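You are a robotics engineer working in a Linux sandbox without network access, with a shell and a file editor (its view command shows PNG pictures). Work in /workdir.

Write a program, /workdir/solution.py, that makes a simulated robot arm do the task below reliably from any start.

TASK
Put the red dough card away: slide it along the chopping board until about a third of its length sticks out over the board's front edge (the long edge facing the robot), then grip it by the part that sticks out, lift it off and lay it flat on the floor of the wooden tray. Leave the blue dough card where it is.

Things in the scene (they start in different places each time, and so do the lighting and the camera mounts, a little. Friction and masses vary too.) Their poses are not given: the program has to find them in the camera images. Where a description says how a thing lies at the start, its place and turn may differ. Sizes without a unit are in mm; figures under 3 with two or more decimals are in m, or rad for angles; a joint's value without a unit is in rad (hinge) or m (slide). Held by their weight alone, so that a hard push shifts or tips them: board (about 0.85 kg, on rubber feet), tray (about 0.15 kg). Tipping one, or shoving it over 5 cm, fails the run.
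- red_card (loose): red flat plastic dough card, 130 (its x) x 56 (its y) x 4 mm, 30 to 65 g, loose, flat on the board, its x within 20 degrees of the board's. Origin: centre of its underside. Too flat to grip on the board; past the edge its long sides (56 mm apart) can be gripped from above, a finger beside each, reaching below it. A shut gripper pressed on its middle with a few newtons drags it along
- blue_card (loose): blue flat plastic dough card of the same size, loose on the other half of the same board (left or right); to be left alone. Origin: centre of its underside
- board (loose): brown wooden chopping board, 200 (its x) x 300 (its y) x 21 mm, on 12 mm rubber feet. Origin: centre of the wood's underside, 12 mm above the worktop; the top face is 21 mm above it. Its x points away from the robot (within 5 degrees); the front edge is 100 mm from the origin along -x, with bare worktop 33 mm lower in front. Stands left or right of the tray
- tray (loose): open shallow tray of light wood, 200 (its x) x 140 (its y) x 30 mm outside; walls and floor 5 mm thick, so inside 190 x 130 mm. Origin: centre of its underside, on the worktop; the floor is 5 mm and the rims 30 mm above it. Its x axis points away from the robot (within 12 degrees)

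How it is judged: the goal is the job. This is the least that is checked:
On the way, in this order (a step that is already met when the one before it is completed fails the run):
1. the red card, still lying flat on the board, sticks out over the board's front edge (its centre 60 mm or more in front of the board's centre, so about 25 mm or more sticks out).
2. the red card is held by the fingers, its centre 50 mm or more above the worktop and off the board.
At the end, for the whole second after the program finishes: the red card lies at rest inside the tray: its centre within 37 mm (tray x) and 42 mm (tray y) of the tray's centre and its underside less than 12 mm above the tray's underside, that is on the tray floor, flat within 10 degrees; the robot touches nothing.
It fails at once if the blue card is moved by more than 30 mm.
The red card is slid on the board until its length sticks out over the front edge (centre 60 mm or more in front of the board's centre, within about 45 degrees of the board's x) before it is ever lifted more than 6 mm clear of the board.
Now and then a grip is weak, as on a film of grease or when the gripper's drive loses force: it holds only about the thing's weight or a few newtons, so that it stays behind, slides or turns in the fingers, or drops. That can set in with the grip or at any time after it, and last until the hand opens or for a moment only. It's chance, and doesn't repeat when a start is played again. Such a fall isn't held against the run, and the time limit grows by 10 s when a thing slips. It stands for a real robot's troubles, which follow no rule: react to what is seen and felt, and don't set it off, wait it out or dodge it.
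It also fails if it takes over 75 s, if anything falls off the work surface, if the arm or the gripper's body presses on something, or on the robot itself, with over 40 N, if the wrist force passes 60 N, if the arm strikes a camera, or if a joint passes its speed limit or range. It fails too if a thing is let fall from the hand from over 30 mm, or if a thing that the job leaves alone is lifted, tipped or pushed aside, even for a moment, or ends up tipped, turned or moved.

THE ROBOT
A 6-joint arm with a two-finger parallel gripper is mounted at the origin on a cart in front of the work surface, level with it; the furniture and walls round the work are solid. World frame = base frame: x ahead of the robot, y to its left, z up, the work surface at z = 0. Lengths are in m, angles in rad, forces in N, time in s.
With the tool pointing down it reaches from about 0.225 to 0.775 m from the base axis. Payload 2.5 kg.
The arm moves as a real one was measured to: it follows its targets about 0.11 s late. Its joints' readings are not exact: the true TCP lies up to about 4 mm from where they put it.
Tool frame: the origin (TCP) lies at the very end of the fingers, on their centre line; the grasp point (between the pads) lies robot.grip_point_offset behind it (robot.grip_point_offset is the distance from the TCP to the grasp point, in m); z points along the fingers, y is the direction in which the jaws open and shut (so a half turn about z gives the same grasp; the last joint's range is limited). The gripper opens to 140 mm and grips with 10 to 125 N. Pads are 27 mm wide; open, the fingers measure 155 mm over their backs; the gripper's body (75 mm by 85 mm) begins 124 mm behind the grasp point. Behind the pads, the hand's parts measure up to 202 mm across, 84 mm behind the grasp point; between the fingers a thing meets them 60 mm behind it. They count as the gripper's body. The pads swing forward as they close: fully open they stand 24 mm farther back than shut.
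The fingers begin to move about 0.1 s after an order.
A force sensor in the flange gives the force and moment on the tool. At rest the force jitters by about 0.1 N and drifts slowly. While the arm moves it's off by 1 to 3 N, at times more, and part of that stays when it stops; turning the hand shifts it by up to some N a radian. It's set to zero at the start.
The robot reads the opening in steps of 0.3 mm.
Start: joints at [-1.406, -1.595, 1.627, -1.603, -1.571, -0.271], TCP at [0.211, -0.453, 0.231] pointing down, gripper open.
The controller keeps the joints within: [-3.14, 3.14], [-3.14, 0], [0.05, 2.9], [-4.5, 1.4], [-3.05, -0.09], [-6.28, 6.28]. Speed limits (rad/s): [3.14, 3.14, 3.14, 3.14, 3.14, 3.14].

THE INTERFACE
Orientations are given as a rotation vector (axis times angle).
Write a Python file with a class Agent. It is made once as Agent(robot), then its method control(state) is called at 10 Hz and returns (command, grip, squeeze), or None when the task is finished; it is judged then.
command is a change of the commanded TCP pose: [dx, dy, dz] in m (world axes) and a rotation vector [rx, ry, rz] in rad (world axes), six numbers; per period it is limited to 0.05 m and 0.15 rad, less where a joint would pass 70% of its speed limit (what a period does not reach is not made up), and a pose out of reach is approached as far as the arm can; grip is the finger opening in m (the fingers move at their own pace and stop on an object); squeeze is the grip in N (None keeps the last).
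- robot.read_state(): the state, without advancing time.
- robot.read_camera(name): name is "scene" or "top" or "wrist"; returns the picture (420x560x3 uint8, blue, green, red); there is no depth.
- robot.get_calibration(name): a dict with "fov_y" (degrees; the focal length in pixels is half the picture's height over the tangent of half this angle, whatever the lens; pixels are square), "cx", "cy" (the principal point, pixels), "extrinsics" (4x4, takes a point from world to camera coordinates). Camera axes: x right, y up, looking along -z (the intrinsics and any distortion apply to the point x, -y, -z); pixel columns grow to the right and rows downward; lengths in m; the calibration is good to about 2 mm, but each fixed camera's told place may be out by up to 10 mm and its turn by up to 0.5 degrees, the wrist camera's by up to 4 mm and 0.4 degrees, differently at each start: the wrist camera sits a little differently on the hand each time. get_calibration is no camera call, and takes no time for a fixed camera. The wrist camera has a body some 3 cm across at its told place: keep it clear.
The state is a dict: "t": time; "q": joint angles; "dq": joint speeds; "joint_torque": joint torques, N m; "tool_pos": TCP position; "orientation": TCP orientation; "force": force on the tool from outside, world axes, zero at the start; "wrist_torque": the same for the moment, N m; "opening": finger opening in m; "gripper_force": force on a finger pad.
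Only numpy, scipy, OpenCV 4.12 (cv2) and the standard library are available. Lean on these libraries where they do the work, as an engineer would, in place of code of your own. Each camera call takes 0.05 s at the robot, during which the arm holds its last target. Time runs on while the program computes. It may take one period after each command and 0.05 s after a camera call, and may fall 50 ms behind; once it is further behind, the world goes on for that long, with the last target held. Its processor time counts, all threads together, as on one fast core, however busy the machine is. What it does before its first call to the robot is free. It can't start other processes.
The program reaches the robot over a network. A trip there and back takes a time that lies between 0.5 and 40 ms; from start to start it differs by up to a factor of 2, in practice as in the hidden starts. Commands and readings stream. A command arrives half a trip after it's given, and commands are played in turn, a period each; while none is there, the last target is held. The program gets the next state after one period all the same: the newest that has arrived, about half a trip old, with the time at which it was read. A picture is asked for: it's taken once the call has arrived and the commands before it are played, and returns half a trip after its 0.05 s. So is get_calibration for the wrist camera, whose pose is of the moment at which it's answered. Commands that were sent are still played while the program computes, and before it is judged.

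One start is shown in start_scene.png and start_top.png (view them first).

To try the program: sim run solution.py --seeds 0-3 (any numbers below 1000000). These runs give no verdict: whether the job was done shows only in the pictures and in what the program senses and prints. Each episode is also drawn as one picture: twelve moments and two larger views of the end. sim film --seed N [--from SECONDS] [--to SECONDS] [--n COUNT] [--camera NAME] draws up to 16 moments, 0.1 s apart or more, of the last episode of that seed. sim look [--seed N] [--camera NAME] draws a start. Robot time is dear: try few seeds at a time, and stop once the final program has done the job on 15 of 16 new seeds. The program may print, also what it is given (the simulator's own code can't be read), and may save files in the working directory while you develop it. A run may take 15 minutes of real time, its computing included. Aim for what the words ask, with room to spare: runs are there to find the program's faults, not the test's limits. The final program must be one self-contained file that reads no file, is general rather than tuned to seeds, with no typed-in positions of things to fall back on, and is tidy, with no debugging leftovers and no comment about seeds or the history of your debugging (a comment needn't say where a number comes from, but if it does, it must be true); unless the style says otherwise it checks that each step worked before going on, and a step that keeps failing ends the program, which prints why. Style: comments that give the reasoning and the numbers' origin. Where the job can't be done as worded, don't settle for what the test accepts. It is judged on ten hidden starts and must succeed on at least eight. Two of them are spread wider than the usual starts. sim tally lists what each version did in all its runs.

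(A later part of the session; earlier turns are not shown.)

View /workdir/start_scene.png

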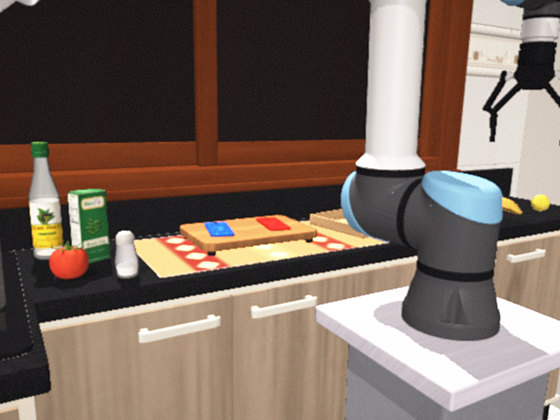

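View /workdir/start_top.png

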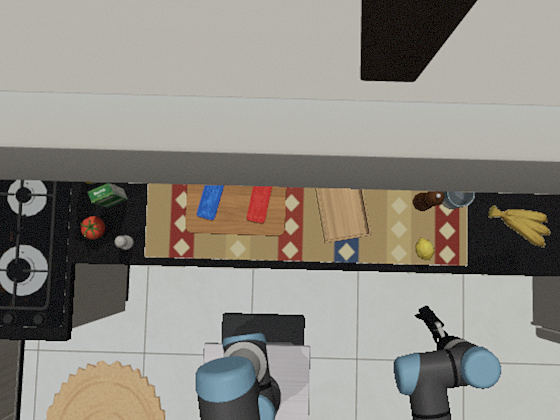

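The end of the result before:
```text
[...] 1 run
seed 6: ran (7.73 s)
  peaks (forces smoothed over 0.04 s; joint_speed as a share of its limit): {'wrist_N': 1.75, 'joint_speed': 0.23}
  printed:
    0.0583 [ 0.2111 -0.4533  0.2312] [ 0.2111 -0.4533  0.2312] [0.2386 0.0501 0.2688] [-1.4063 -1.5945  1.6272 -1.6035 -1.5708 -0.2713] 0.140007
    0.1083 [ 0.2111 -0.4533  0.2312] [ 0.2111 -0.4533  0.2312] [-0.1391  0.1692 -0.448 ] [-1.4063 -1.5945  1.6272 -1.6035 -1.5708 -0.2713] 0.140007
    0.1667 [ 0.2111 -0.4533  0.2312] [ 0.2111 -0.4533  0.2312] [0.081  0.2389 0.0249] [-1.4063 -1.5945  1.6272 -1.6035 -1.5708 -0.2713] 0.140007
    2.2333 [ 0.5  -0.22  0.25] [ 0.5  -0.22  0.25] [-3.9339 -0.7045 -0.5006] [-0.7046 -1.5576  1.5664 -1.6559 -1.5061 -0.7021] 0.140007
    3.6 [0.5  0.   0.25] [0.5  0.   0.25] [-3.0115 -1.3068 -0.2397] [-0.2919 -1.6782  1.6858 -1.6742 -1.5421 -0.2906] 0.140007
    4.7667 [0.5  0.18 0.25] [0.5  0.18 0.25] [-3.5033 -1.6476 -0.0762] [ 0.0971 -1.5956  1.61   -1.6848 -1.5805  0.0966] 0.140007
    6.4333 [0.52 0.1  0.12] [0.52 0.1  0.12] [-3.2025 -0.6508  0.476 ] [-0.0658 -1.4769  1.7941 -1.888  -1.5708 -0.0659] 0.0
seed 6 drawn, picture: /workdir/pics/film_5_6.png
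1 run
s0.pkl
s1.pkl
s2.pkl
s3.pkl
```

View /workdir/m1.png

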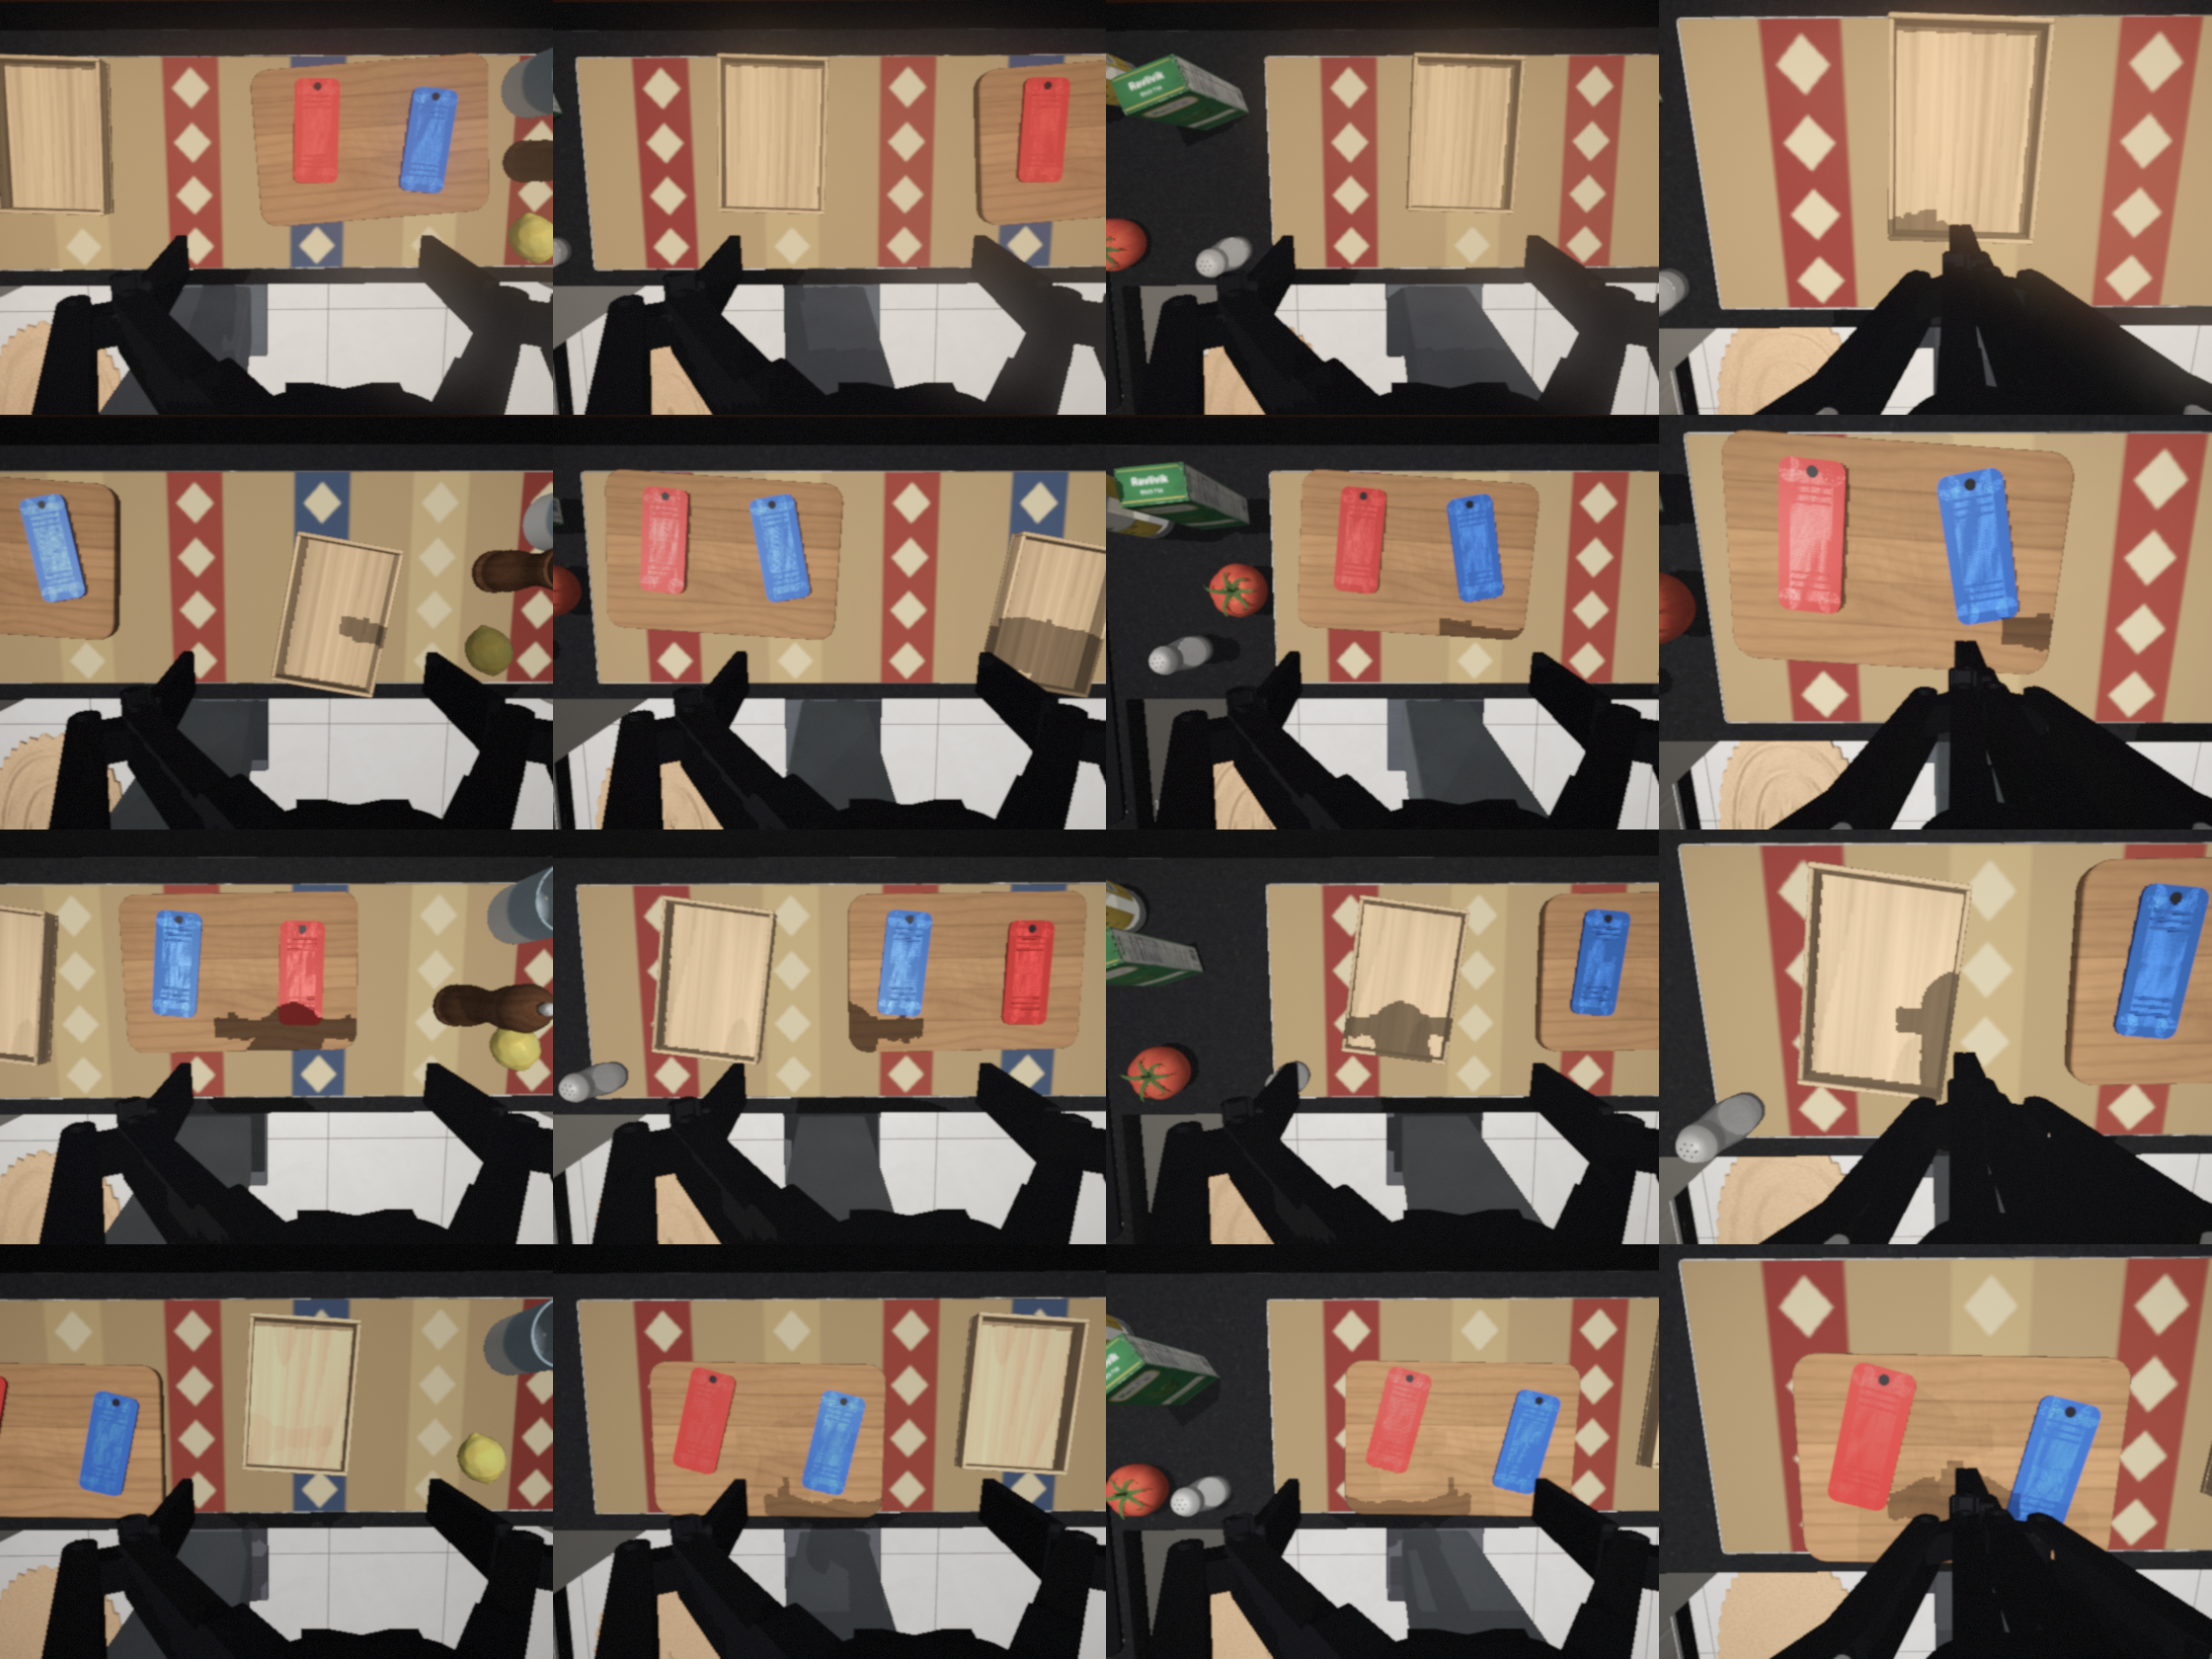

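```bash
cd /workdir; cat > dev/rect.py <<'E'
import cv2,numpy as np,pickle,glob
def P(c):
    f=210/np.tan(np.radians(c['fov_y'])/2)
    return np.array([[f,0,c['cx']],[0,f,c['cy']],[0,0,1]])@np.diag([1,-1,-1])@np.array(c['extrinsics'])[:3]
def rect(im,c,z,res=0.001):
    A=np.array([[0,-res,0.78],[-res,0,0.42],[0,0,z],[0,0,1]])
    return cv2.warpPerspective(im,P(c)@A,(int(0.94/res),int(0.44/res)),flags=cv2.INTER_CUBIC|cv2.WARP_INVERSE_MAP)
if __name__=='__main__':
  rows=[]
  for f in sorted(glob.glob('dev/d/s*.pkl')):
    L=pickle.load(open(f,'rb'))
    r=[rect(l[1],l[2],0.033).astype(float) for l in L[3:6]]
    m=[(x.sum(2,keepdims=True)>0)*1. for x in r]
    a=(sum(r)/np.maximum(sum(m),1)).astype('uint8')
    lab=cv2.cvtColor(r[1].astype('uint8'),cv2.COLOR_BGR2Lab)
    b=np.log(r[1]+8); ch=np.clip(np.dstack([(b[...,1]-b[...,0])*400+40,(b[...,2]-b[...,1])*400,(b[...,2]-b[...,1])*200]),0,255).astype('uint8')
    rows.append(np.hstack([a,ch]))
  cv2.imwrite('m1.png',np.vstack(rows))
  L=pickle.load(open('dev/d/s2.pkl','rb'))
  cv2.imwrite('m2.png',cv2.resize(np.hstack([L[3][1][:300,100:],L[6][1][:300,:460]]),None,fx=2,fy=2,interpolation=cv2.INTER_CUBIC))
  for k,pts in ((2,[(3,305,130),(3,305,188),(3,200,55),(3,215,245),(3,240,130),(3,260,200),(3,90,180)]),(1,[(4,110,130),(3,195,115),(4,170,130)]),(0,[(3,320,130),(3,195,115),(3,370,130),(4,220,130)]),(3,[(4,150,180),(4,110,115),(4,210,180)])):
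    L=pickle.load(open(f'dev/d/s{k}.pkl','rb'))
    print(k,[L[i][1][y-2:y+3,x-2:x+3].mean((0,1)).round().tolist() for i,x,y in pts])
E
python3 dev/rect.py
```

View /workdir/m1.png

View /workdir/m2.png

```text
2 [[99.0, 104.0, 222.0], [33.0, 34.0, 108.0], [69.0, 73.0, 103.0], [115.0, 138.0, 182.0], [98.0, 137.0, 176.0], [47.0, 68.0, 90.0], [125.0, 168.0, 190.0]]
1 [[134.0, 138.0, 221.0], [61.0, 71.0, 150.0], [101.0, 141.0, 182.0]]
0 [[89.0, 98.0, 221.0], [71.0, 86.0, 162.0], [98.0, 135.0, 179.0], [144.0, 184.0, 213.0]]
3 [[77.0, 82.0, 202.0], [53.0, 58.0, 134.0], [99.0, 138.0, 177.0]]
```

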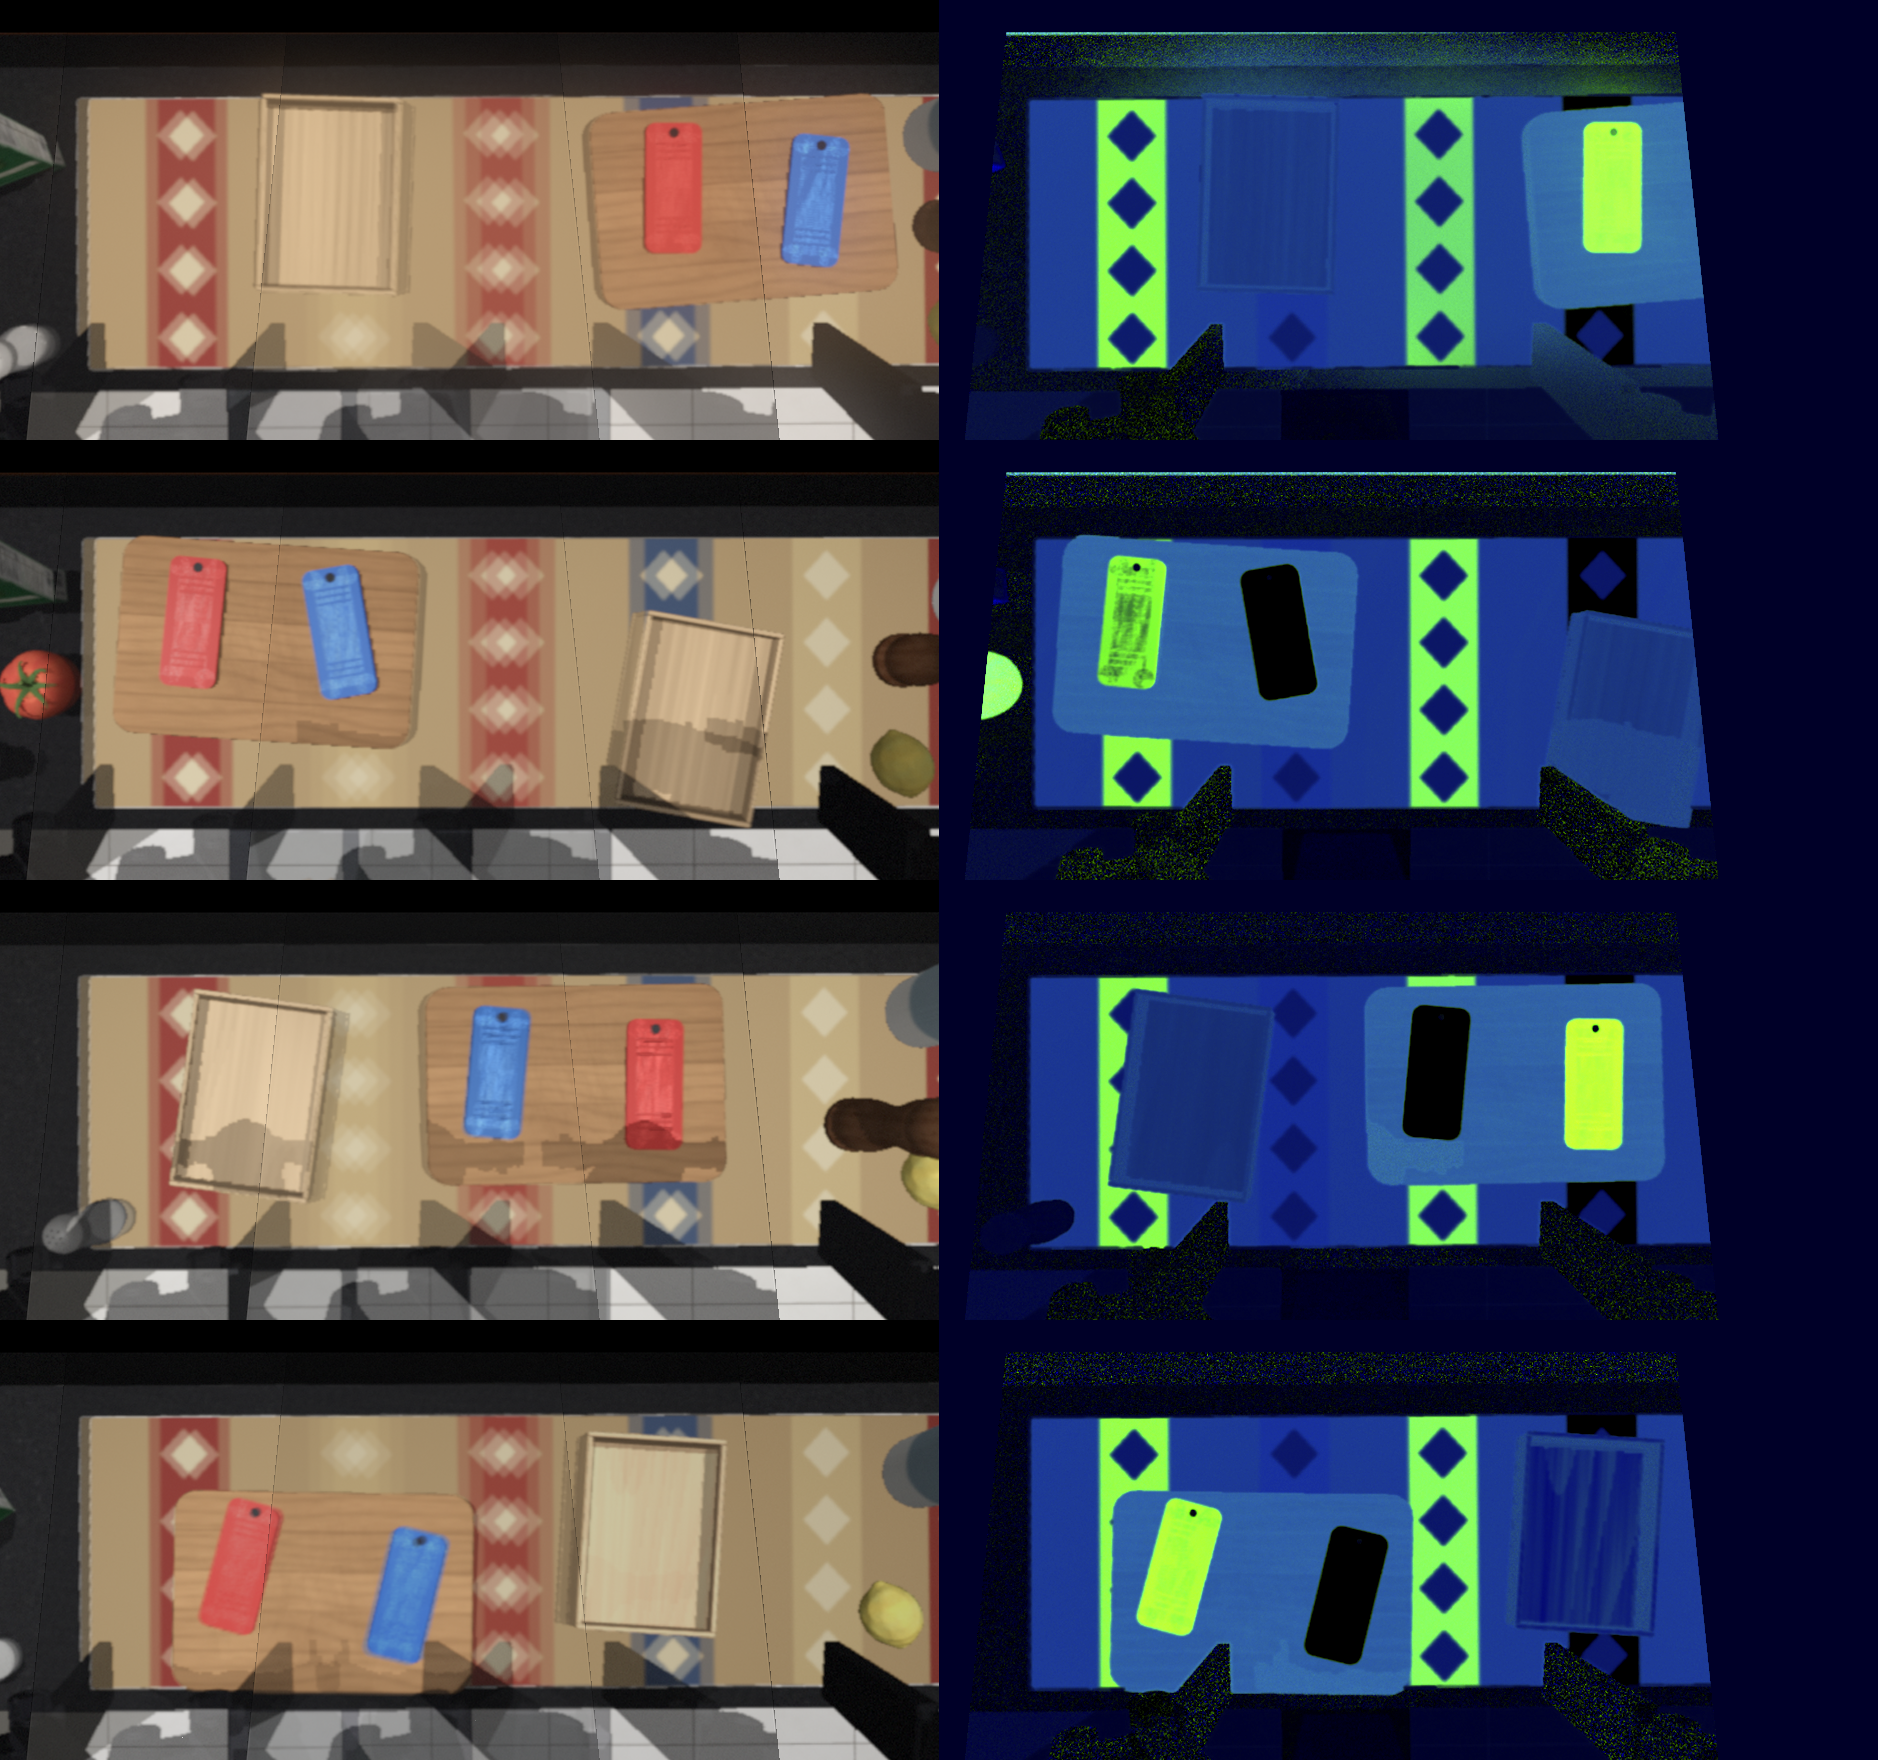

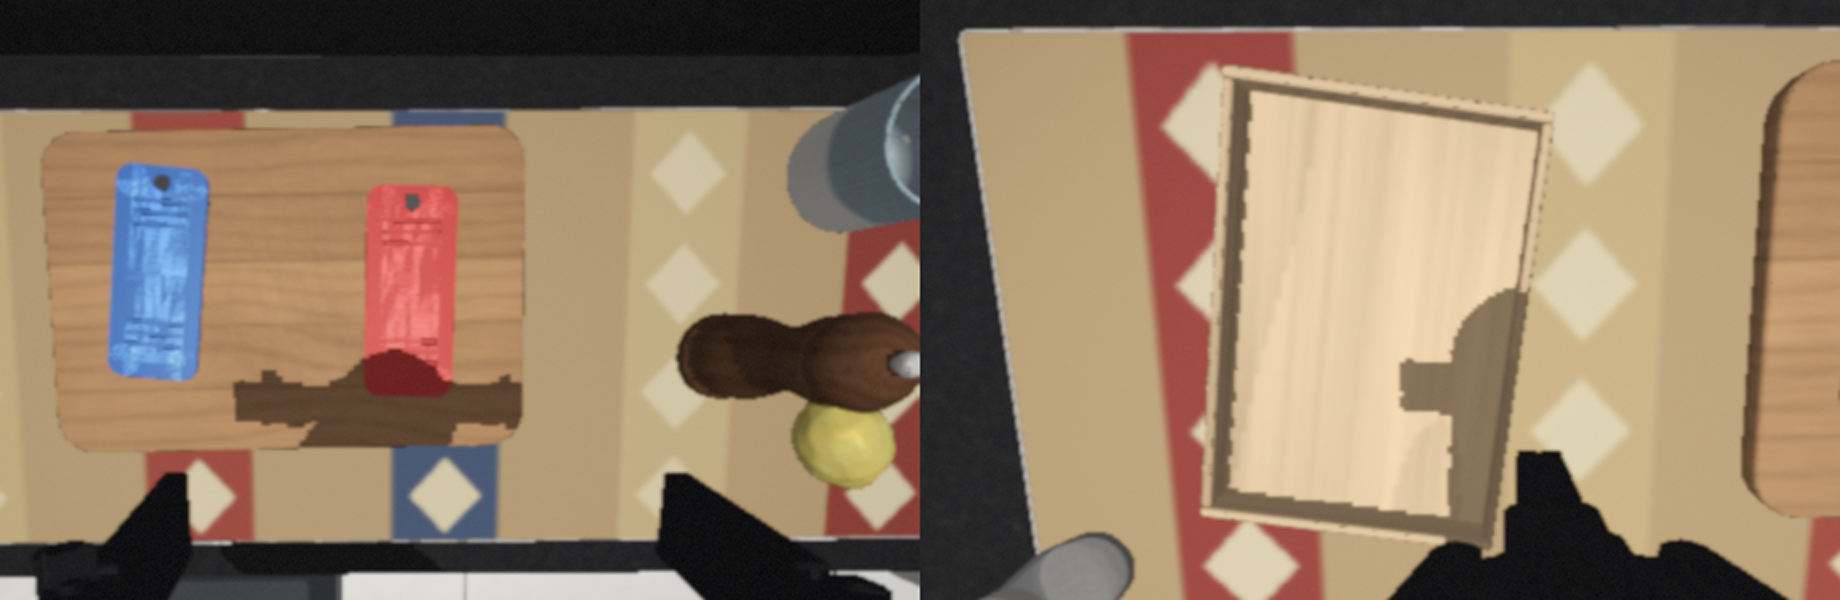

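```bash
cd /workdir; cat > dev/tip.py <<'E'
from rect import *
from scipy.spatial.transform import Rotation as R
np.set_printoptions(precision=4,suppress=True,linewidth=150)
o=[]
for f in sorted(glob.glob('dev/d/s*.pkl')):
    L=pickle.load(open(f,'rb'));row=[]
    for l in L[2:]:
        st=l[3];W=np.eye(4);W[:3,:3]=R.from_rotvec(st['orientation']).as_matrix();W[:3,3]=st['tool_pos']
        M=np.linalg.inv(np.array(l[2]['extrinsics'])@W);print(M[:3,3],R.from_matrix(M[:3,:3]).as_rotvec(),l[2]['fov_y'])
        if l is L[2] or l is L[6]:
            op=st['opening'];z=-0.024 if op>.1 else 0
            im=cv2.resize(l[1],None,fx=6,fy=6,interpolation=cv2.INTER_CUBIC)
            us=[]
            for y in (-op/2-.0075,-op/2,op/2,op/2+.0075):
                u=P(l[2])@W@[0.0135,y,z,1];u=(u[:2]/u[2]+.5)*6;us.append(u.astype(int));cv2.circle(im,u.astype(int),3,(0,255,0),-1)
            for u in (us[1:3] if op>.1 else us[1:2]): row.append(im[u[1]-120:u[1]+180,u[0]-200:u[0]+200])
    o.append(np.hstack(row))
cv2.imwrite('m1.png',np.vstack(o))
E
python3 dev/tip.py
```

View /workdir/m1.png

```text
[ 0.0772 -0.0214 -0.2247] [2.1007 2.0997 0.2413] 61.76647923384014
[ 0.0772 -0.0214 -0.2247] [2.1007 2.0997 0.2413] 61.76647923384014
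[ 0.0772 -0.0214 -0.2246] [2.1007 2.0997 0.2413] 61.76647923384014
[ 0.0772 -0.0214 -0.2247] [2.1007 2.0997 0.2413] 61.76647923384014
[ 0.0772 -0.0214 -0.2247] [2.1007 2.0997 0.2413] 61.76647923384014
[ 0.0772 -0.0214 -0.2247] [2.1007 2.0997 0.2413] 61.76647923384014
[ 0.0772 -0.0214 -0.2247] [2.1007 2.0997 0.2413] 61.76647923384014
[ 0.0772 -0.0214 -0.2246] [2.1007 2.0997 0.2413] 61.76647923384014
[ 0.0772 -0.0214 -0.2246] [2.1007 2.0997 0.2413] 61.76647923384014
[ 0.0772 -0.0214 -0.2247] [2.1007 2.0997 0.2413] 61.76647923384014
[ 0.0772 -0.0214 -0.2247] [2.1007 2.0997 0.2413] 61.76647923384014
[ 0.0772 -0.0214 -0.2247] [2.1007 2.0997 0.2413] 61.76647923384014
[ 0.0772 -0.0214 -0.2247] [2.1007 2.0997 0.2413] 61.76647923384014
[ 0.0772 -0.0214 -0.2246] [2.1007 2.0997 0.2413] 61.76647923384014
[ 0.0772 -0.0214 -0.2247] [2.1007 2.0997 0.2413] 61.76647923384014
[ 0.0772 -0.0214 -0.2247] [2.1007 2.0997 0.2413] 61.76647923384014
[ 0.0772 -0.0214 -0.2246] [2.1007 2.0997 0.2413] 61.76647923384014
[ 0.0772 -0.0214 -0.2246] [2.1007 2.0997 0.2413] 61.76647923384014
[ 0.0772 -0.0214 -0.2247] [2.1007 2.0997 0.2413] 61.76647923384014
[ 0.0772 -0.0214 -0.2247] [2.1007 2.0997 0.2413] 61.76647923384014
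```

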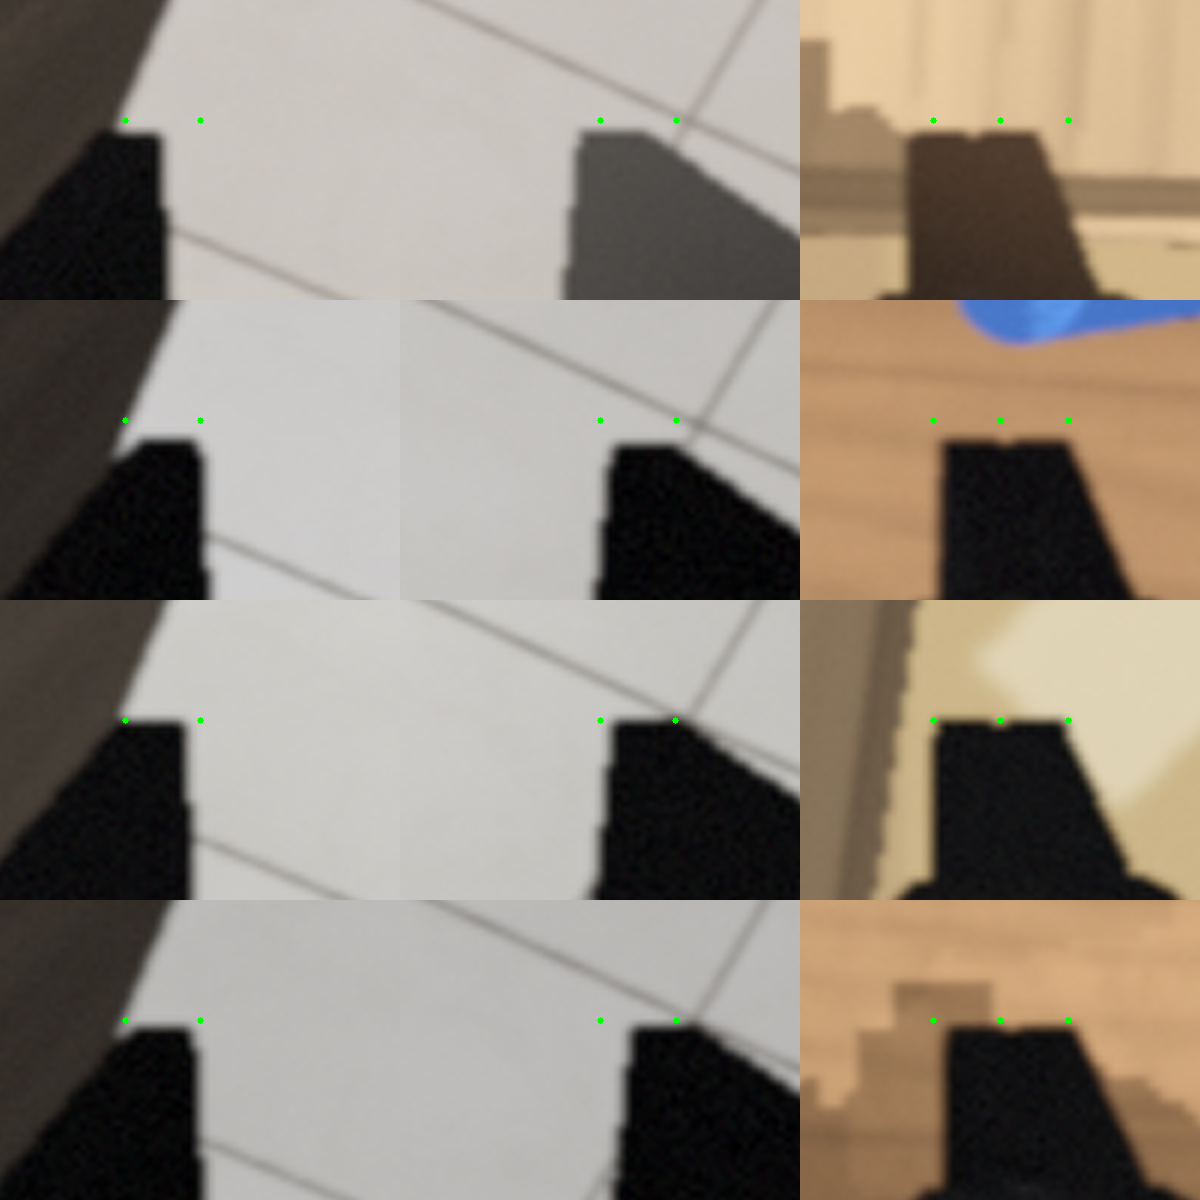

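```bash
cd /workdir; cat > dev/vision.py <<'E'
"""Slide the red dough card over the board's edge, grip it there and lay it in the tray.

Everything is measured with the wrist camera: a cupboard hides much of the worktop from the top
camera, and the arm hides much of it from the scene camera. Units are m, rad, N and s.
"""
import cv2
import numpy as np
from scipy.optimize import least_squares
from scipy.spatial.transform import Rotation

cv2.setNumThreads(1)  # processor time is charged for all threads together

# Sizes from the task description.
CARD_L, CARD_W, CARD_T = 0.130, 0.056, 0.004
BOARD_L, BOARD_W, BOARD_TOP = 0.200, 0.300, 0.033
TRAY_L, TRAY_W, TRAY_RIM, TRAY_WALL = 0.200, 0.140, 0.030, 0.005
PAD_W = 0.027
FULL_OPEN, FULL_SETBACK = 0.140, 0.024
FINGER_T = 0.0075  # (155 mm over the backs - 140 mm opening) / 2
PERIOD = 0.1

# The strip of worktop that is searched: the arm's reach ahead, and what the survey sees sideways.
SEARCH_X, SEARCH_Y = (0.32, 0.78), (-0.56, 0.48)
CELL = 0.002  # grid of the coarse search, about 1.5 pixels of a survey picture


# ---------------------------------------------------------------------------------- geometry

def pose(position, yaw=0.0, pitch=0.0, roll=0.0):
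    """4x4 pose. A positive pitch lowers the +x end."""
    T = np.eye(4)
    T[:3, :3] = Rotation.from_euler("ZYX", [yaw, pitch, roll]).as_matrix()
    T[:3, 3] = position
    return T


def apply(T, points):
    return np.asarray(points) @ T[:3, :3].T + T[:3, 3]


def relative(T, points):
    """World points in the frame T."""
    return (np.asarray(points) - T[:3, 3]) @ T[:3, :3]


def yaw_of(T):
    return np.arctan2(T[1, 0], T[0, 0])


def tilt_of(T):
    return np.arccos(min(1.0, abs(T[2, 2])))


# The "hand" frame is the tool frame turned so that its z points up when the fingers point down.
# At zero yaw the camera is on the far side of the fingers and sees the whole of a held card.
TOOL_TO_HAND = pose([0, 0, 0], roll=np.pi)


def outline(length, width, corner, spacing):
    """Points and outward normals along the straight parts of a rounded rectangle."""
    points, normals = [], []
    for axis, (size, span) in enumerate([(length, width), (width, length)]):
        along = np.linspace(-1, 1, int((span - 2 * corner) / spacing) + 1) * (span / 2 - corner)
        for sign in (-1, 1):
            p, n = np.zeros((2, len(along), 3))
            p[:, axis], p[:, 1 - axis], n[:, axis] = sign * size / 2, along, sign
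            points.append(p)
            normals.append(n)
    return np.vstack(points), np.vstack(normals)


# Corner radii as seen in the pictures, rounded up.
CARD_OUTLINE = outline(CARD_L, CARD_W, 0.011, 0.004)
BOARD_OUTLINE = outline(BOARD_L, BOARD_W, 0.028, 0.006)
TRAY_OUTSIDE = outline(TRAY_L, TRAY_W, 0.006, 0.004)
TRAY_INSIDE = outline(TRAY_L - 2 * TRAY_WALL, TRAY_W - 2 * TRAY_WALL, 0.004, 0.004)


# ------------------------------------------------------------------------------------ vision

class View:
    """A wrist picture and its projection. Colours are kept as logarithms, in which the arm's hard
    shadows shift all channels alike and so drop out of any difference between channels."""

    def __init__(self, picture, projection):
        self.projection = projection
        # The offset keeps the noise of nearly black pixels from looking like colour.
        self.log = np.log(cv2.GaussianBlur(picture.astype(np.float32), (0, 0), 0.7) + 12)
        b, g, r = cv2.split(self.log)
        self.chroma = cv2.merge([r - g, g - b])
        # Measured: red card 0.4 (in glare) to 0.7, wood and the mat's ground below 0.
        self.red = np.clip((r - g) - (g - b), -0.05, 0.45)
        # Measured: blue card above 0.4, wood below -0.3.
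        self.blue = np.clip(b - r, -0.2, 0.4)

    def pixels(self, points):
        p = points @ self.projection[:, :3].T + self.projection[:, 3]
        return p[..., :2] / p[..., 2:]

    def sample(self, feature, pixels):
        """A feature at a 2-D array of pixels; NaN outside the picture."""
        return cv2.remap(getattr(self, feature), pixels.astype(np.float32), None, cv2.INTER_LINEAR,
                         borderValue=(np.nan,) * 4)

    def plan(self, feature, z):
        """The feature on the level plane at height z. Rows run along world x, columns along y."""
        x, y = np.meshgrid(np.arange(*SEARCH_X, CELL), np.arange(*SEARCH_Y, CELL), indexing="ij")
        return self.sample(feature, self.pixels(np.dstack([x, y, np.full_like(x, z)])))


def best_pose(score_at, yaws, z):
    """The level pose with the highest score; score_at(yaw) is a map over the search grid."""
    best = (None, -np.inf)
    for yaw in yaws:
        _, score, _, (col, row) = cv2.minMaxLoc(score_at(yaw))
        if score > best[1]:
            best = (pose([SEARCH_X[0] + row * CELL, SEARCH_Y[0] + col * CELL, z], yaw), score)
    return best


def mean_over(plan, points, yaw):
    """For every grid cell, the mean of the plan under the points when they are centred there."""
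    cells = np.rint(apply(pose([0, 0, 0], yaw), points)[:, :2] / CELL).astype(int)
    half = np.abs(cells).max(axis=0)
    kernel = np.zeros(2 * half + 1, np.float32)
    np.add.at(kernel, tuple((cells + half).T), 1 / len(cells))
    return cv2.filter2D(plan, -1, kernel, borderType=cv2.BORDER_CONSTANT)


def merge(plans):
    """Mean of plans over those that see each cell."""
    seen = np.sum([~np.isnan(p) for p in plans], axis=0)
    return (np.nansum(plans, axis=0) / np.maximum(seen, 1)).astype(np.float32)


def edge_plans(views, feature, z, cap):
    """Strength (0 to 1) of edges across x and across y. The cap makes a long faint outline beat
    a short bold one; merging views smears whatever is not at height z, such as the mat."""
    result = []
    for axis in (0, 1):
        slopes = [np.gradient(v.plan(feature, z), axis=axis) for v in views]
        edges = merge([np.minimum(np.linalg.norm(s, axis=2) / cap, 1) for s in slopes])
        result.append(edges)
    return result


def outline_score(edges, shape, yaw):
    points, normals = shape
    return sum(mean_over(edges[axis], points[normals[:, axis] != 0], yaw) for axis in (0, 1)) / 2


def fit_outline(views, shape, feature, start, freedom, reach=(10, 5, 3)):
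    """Refine a pose by pulling the outline onto the nearest edges. freedom gives the expected
    error of the start in its own x, y, z, yaw, pitch and roll (0 holds that one fixed), reach the
    pixels searched in each pass. Returns the pose and the share of the outline that is on an edge.
    """
    points, normals = shape
    free = np.flatnonzero(freedom)
    scale = np.asarray(freedom, float)[free]

    def moved(x):
        delta = np.zeros(6)
        delta[free] = x * scale
        return start @ pose(delta[:3], *delta[3:])

    def find_edges(view, T, span):
        at = view.pixels(apply(T, points))
        along = view.pixels(apply(T, points + 0.001 * np.cross([0, 0, 1], normals))) - at
        out = along[:, ::-1] * [1, -1] / np.linalg.norm(along, axis=1, keepdims=True)
        out *= np.sign(np.sum(out * (view.pixels(apply(T, points + 0.001 * normals)) - at), 1))[:, None]
        steps = np.arange(-span - 1, span + 1.1, 0.5)
        profile = view.sample(feature, at[:, None] + steps[:, None] * out[:, None])
        drop, steps = profile[:, :-4] - profile[:, 4:], steps[2:-2]
        # A card is redder (bluer) than what lies outside it; the board only differs from the mat.
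        strength, floor = (drop, 0.12) if drop.ndim == 2 else (np.linalg.norm(drop, axis=2), 0.04)
        strength = np.nan_to_num(strength)
        peak = strength.argmax(axis=1)
        good = strength.max(axis=1) > floor
        return view, good, (at + steps[peak, None] * out)[good], out[good]

    def misfit(x, found):
        world = apply(moved(x), points)
        return np.concatenate([np.sum((view.pixels(world[good]) - edge) * out, axis=1)
                               for view, good, edge, out in found])

    x = np.zeros(len(free))
    for span in reach:
        found = [find_edges(view, moved(x), span) for view in views]
        x = least_squares(lambda x: np.r_[misfit(x, found), x], x, loss="cauchy",
                          f_scale=span / 4, ftol=1e-3, max_nfev=20).x
    return moved(x), np.sum(np.abs(misfit(x, found)) < 1.5) / (len(points) * len(views))


LEVEL = (0.01, 0.01, 0, 0.1, 0, 0)  # freedom of a thing known to lie flat at a known height


def find_board(views, z):
    edges = edge_plans(views, "chroma", z, 0.03)
    board, score = best_pose(lambda yaw: outline_score(edges, BOARD_OUTLINE, yaw),
                             np.radians(np.arange(-12, 13, 1.5)), z)
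    return fit_outline(views, BOARD_OUTLINE, "chroma", board, LEVEL, (5, 3))[0], score


def find_tray(views, z, board):
    """The tray has nearly the mat's colour, but its rim shows as a pair of edges 5 mm apart."""
    edges = edge_plans(views, "log", z, 0.08)
    x, y = np.meshgrid(np.arange(*SEARCH_X, CELL), np.arange(*SEARCH_Y, CELL), indexing="ij")
    beside_board = np.abs(y - board[1, 3]) > (BOARD_W + TRAY_W) / 2 - 0.01

    def score_at(yaw):
        both = outline_score(edges, TRAY_OUTSIDE, yaw) + outline_score(edges, TRAY_INSIDE, yaw)
        return both / 2 * beside_board

    return best_pose(score_at, np.radians(np.arange(-22, 23, 1.5)), z)


CARD_FACE = np.array([[x, y, 0] for x in np.linspace(-0.057, 0.057, 30)
                      for y in np.linspace(-0.022, 0.022, 12)])
CARD_SURROUND = outline(CARD_L + 0.012, CARD_W + 0.012, 0.004, 0.003)[0]


def find_card(views, colour, z, yaws):
    """A card is a patch of its colour that is filled (the mat's stripes have pale diamonds in
    them) and ends at the card's outline (the stripes are wider and longer)."""
    plan = merge([np.clip(v.plan(colour, z) / 0.3, 0, 1) for v in views])
    return best_pose(lambda yaw: mean_over(plan, CARD_FACE, yaw)
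                     - 0.5 * mean_over(plan, CARD_SURROUND, yaw), yaws, z)


def fingertip_shift(view):
    """How many pixels the open fingertips lie from where a view in the hand frame puts them."""
    grey = np.exp(view.log).mean(axis=2)
    shifts = []
    for side in (1, -1):  # the left finger, then the right; each is darker than the floor behind
        expected = view.pixels(np.array([PAD_W / 2, side * FULL_OPEN / 2, FULL_SETBACK]))
        u, v = np.rint(expected).astype(int)
        across = grey[v + 10:v + 16, u - 14:u + 15].mean(axis=0)
        col = u - 14 + np.argmax(side * np.gradient(across))
        down = grey[v - 12:v + 13, col - 4 * side - 2:col - 4 * side + 3].mean(axis=1)
        row = v - 12 + np.argmin(np.gradient(down))
        shifts.append([col, row] - expected)
    return np.mean(shifts, axis=0)
E
cat > dev/tv.py <<'E'
from vision import *
from rect import P
import pickle,glob,time
np.set_printoptions(precision=4,suppress=True,linewidth=150)
rows=[]
for f in sorted(glob.glob('dev/d/s*.pkl')):
    L=pickle.load(open(f,'rb'))
    st=L[2][3];W=np.eye(4);W[:3,:3]=Rotation.from_rotvec(st['orientation']).as_matrix();W[:3,3]=st['tool_pos']
    print('tip',fingertip_shift(View(L[2][1],P(L[2][2])@W@TOOL_TO_HAND)))
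    t=time.time();V=[View(l[1],P(l[2])) for l in L[3:6]];print(time.time()-t)
    t=time.time();b,s=find_board(V,0.033);print('board',b[:3,3],yaw_of(b),s,time.time()-t)
    t=time.time();tr,s=find_tray(V,0.03,b);print('tray',tr[:3,3],yaw_of(tr),s,time.time()-t)
    b2=tr.copy();print(' second tray',find_tray(V,0.03,pose([0,(b[1,3]+tr[1,3])/2,0]))[1])
    cs=[]
    for col in ('red','blue'):
        t=time.time();c,s=find_card(V,col,0.037,np.radians(np.arange(-36,37,4)));c,q=fit_outline(V,CARD_OUTLINE,col,c,LEVEL);print(col,c[:3,3],yaw_of(c),s,q,time.time()-t);cs.append(c)
        t=time.time();c,q=fit_outline(V,CARD_OUTLINE,col,c,(.01,.01,.02,.1,.3,.3));print('  6',c[:3,3],tilt_of(c),q,time.time()-t)
    ims=[]
    for l,v in zip(L[3:6],V):
        im=l[1].copy()
        for T,sh in ((b,BOARD_OUTLINE),(tr,TRAY_OUTSIDE),(cs[0],CARD_OUTLINE),(cs[1],CARD_OUTLINE)):
            for u in v.pixels(apply(T,sh[0])): cv2.circle(im,np.rint(u).astype(int),0,(0,255,0),-1)
        ims.append(im[:300])
    rows.append(np.hstack(ims))
cv2.imwrite('m1.png',np.vstack(rows))
E
python3 dev/tv.py
```

View /workdir/m1.png

```text
tip [-5.699   1.9521]
0.0992286205291748
board [ 0.5794 -0.321   0.033 ] 0.08479103559492648 0.8136723041534424 0.868535041809082
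tray [0.59  0.092 0.03 ] -0.017453292519943295 0.8282662630081177 1.9898955821990967
 second tray 0.7819266319274902
red [ 0.5924 -0.2517  0.037 ] -0.007959733674877002 1.0 0.5405405405405406 0.7338907718658447
  6 [ 0.5925 -0.252   0.0346] 0.08312522440827436 0.6666666666666666 0.014186620712280273
blue [ 0.5799 -0.3931  0.037 ] -0.10228796059562656 0.9987900853157043 0.3333333333333333 0.7307143211364746
  6 [ 0.5802 -0.3933  0.0365] 0.04729566514684051 0.3333333333333333 0.009734153747558594
tip [0.7858 3.4533]
0.048776865005493164
board [0.5791 0.1534 0.033 ] -0.060358468326083985 0.8373305797576904 0.7474319934844971
tray [ 0.502 -0.28   0.03 ] -0.17453292519943292 0.9241229295730591 2.694054126739502
 second tray 0.9241229295730591
red [0.5979 0.2263 0.037 ] -0.09839118564461474 0.997948944568634 0.5630630630630631 0.7284049987792969
  6 [0.598  0.2263 0.035 ] 0.09278866838864938 0.6666666666666666 0.013505220413208008
blue [0.588  0.0802 0.037 ] 0.16940791500640534 0.9986884593963623 0.8873873873873874 0.7376501560211182
  6 [0.5882 0.0802 0.0352] 0.04787840481326817 0.9954954954954955 0.014803886413574219
tip [-0.7152 -0.0467]
0.017905235290527344
board [ 0.5758 -0.1551  0.033 ] 0.015248827407427888 0.8839206695556641 0.6205940246582031
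tray [0.564 0.168 0.03 ] -0.12217304763960307 0.9440755248069763 2.1823651790618896
 second tray 0.6286603808403015
red [ 0.5758 -0.2329  0.037 ] -0.0159113564603034 0.9992135167121887 0.5900900900900901 0.748032808303833
  6 [ 0.5759 -0.2328  0.0358] 0.07527661580559733 0.6666666666666666 0.021906137466430664
blue [ 0.5876 -0.076   0.037 ] -0.08902778199246637 0.998919665813446 0.9864864864864865 0.819326639175415
  6 [ 0.5878 -0.076   0.0365] 0.027153356875306026 1.0 0.01773810386657715
tip [1.7997 0.9529]
0.015567302703857422
board [0.5077 0.0971 0.033 ] -0.01802218104768291 0.9558756351470947 0.8694353103637695
tray [ 0.566 -0.232  0.03 ] -0.06981317007977318 0.9414608478546143 2.222036600112915
 second tray 0.6213796734809875
red [0.5343 0.1783 0.037 ] -0.26056961238257775 0.9981294274330139 0.6981981981981982 0.5992224216461182
  6 [0.5344 0.178  0.0391] 0.06615618135958572 0.7297297297297297 0.010138511657714844
blue [0.5058 0.0136 0.037 ] -0.23891547001734473 0.99760901927948 0.8828828828828829 0.5961835384368896
  6 [0.506  0.0135 0.0389] 0.02053740390861687 0.9774774774774775 0.009809255599975586
```

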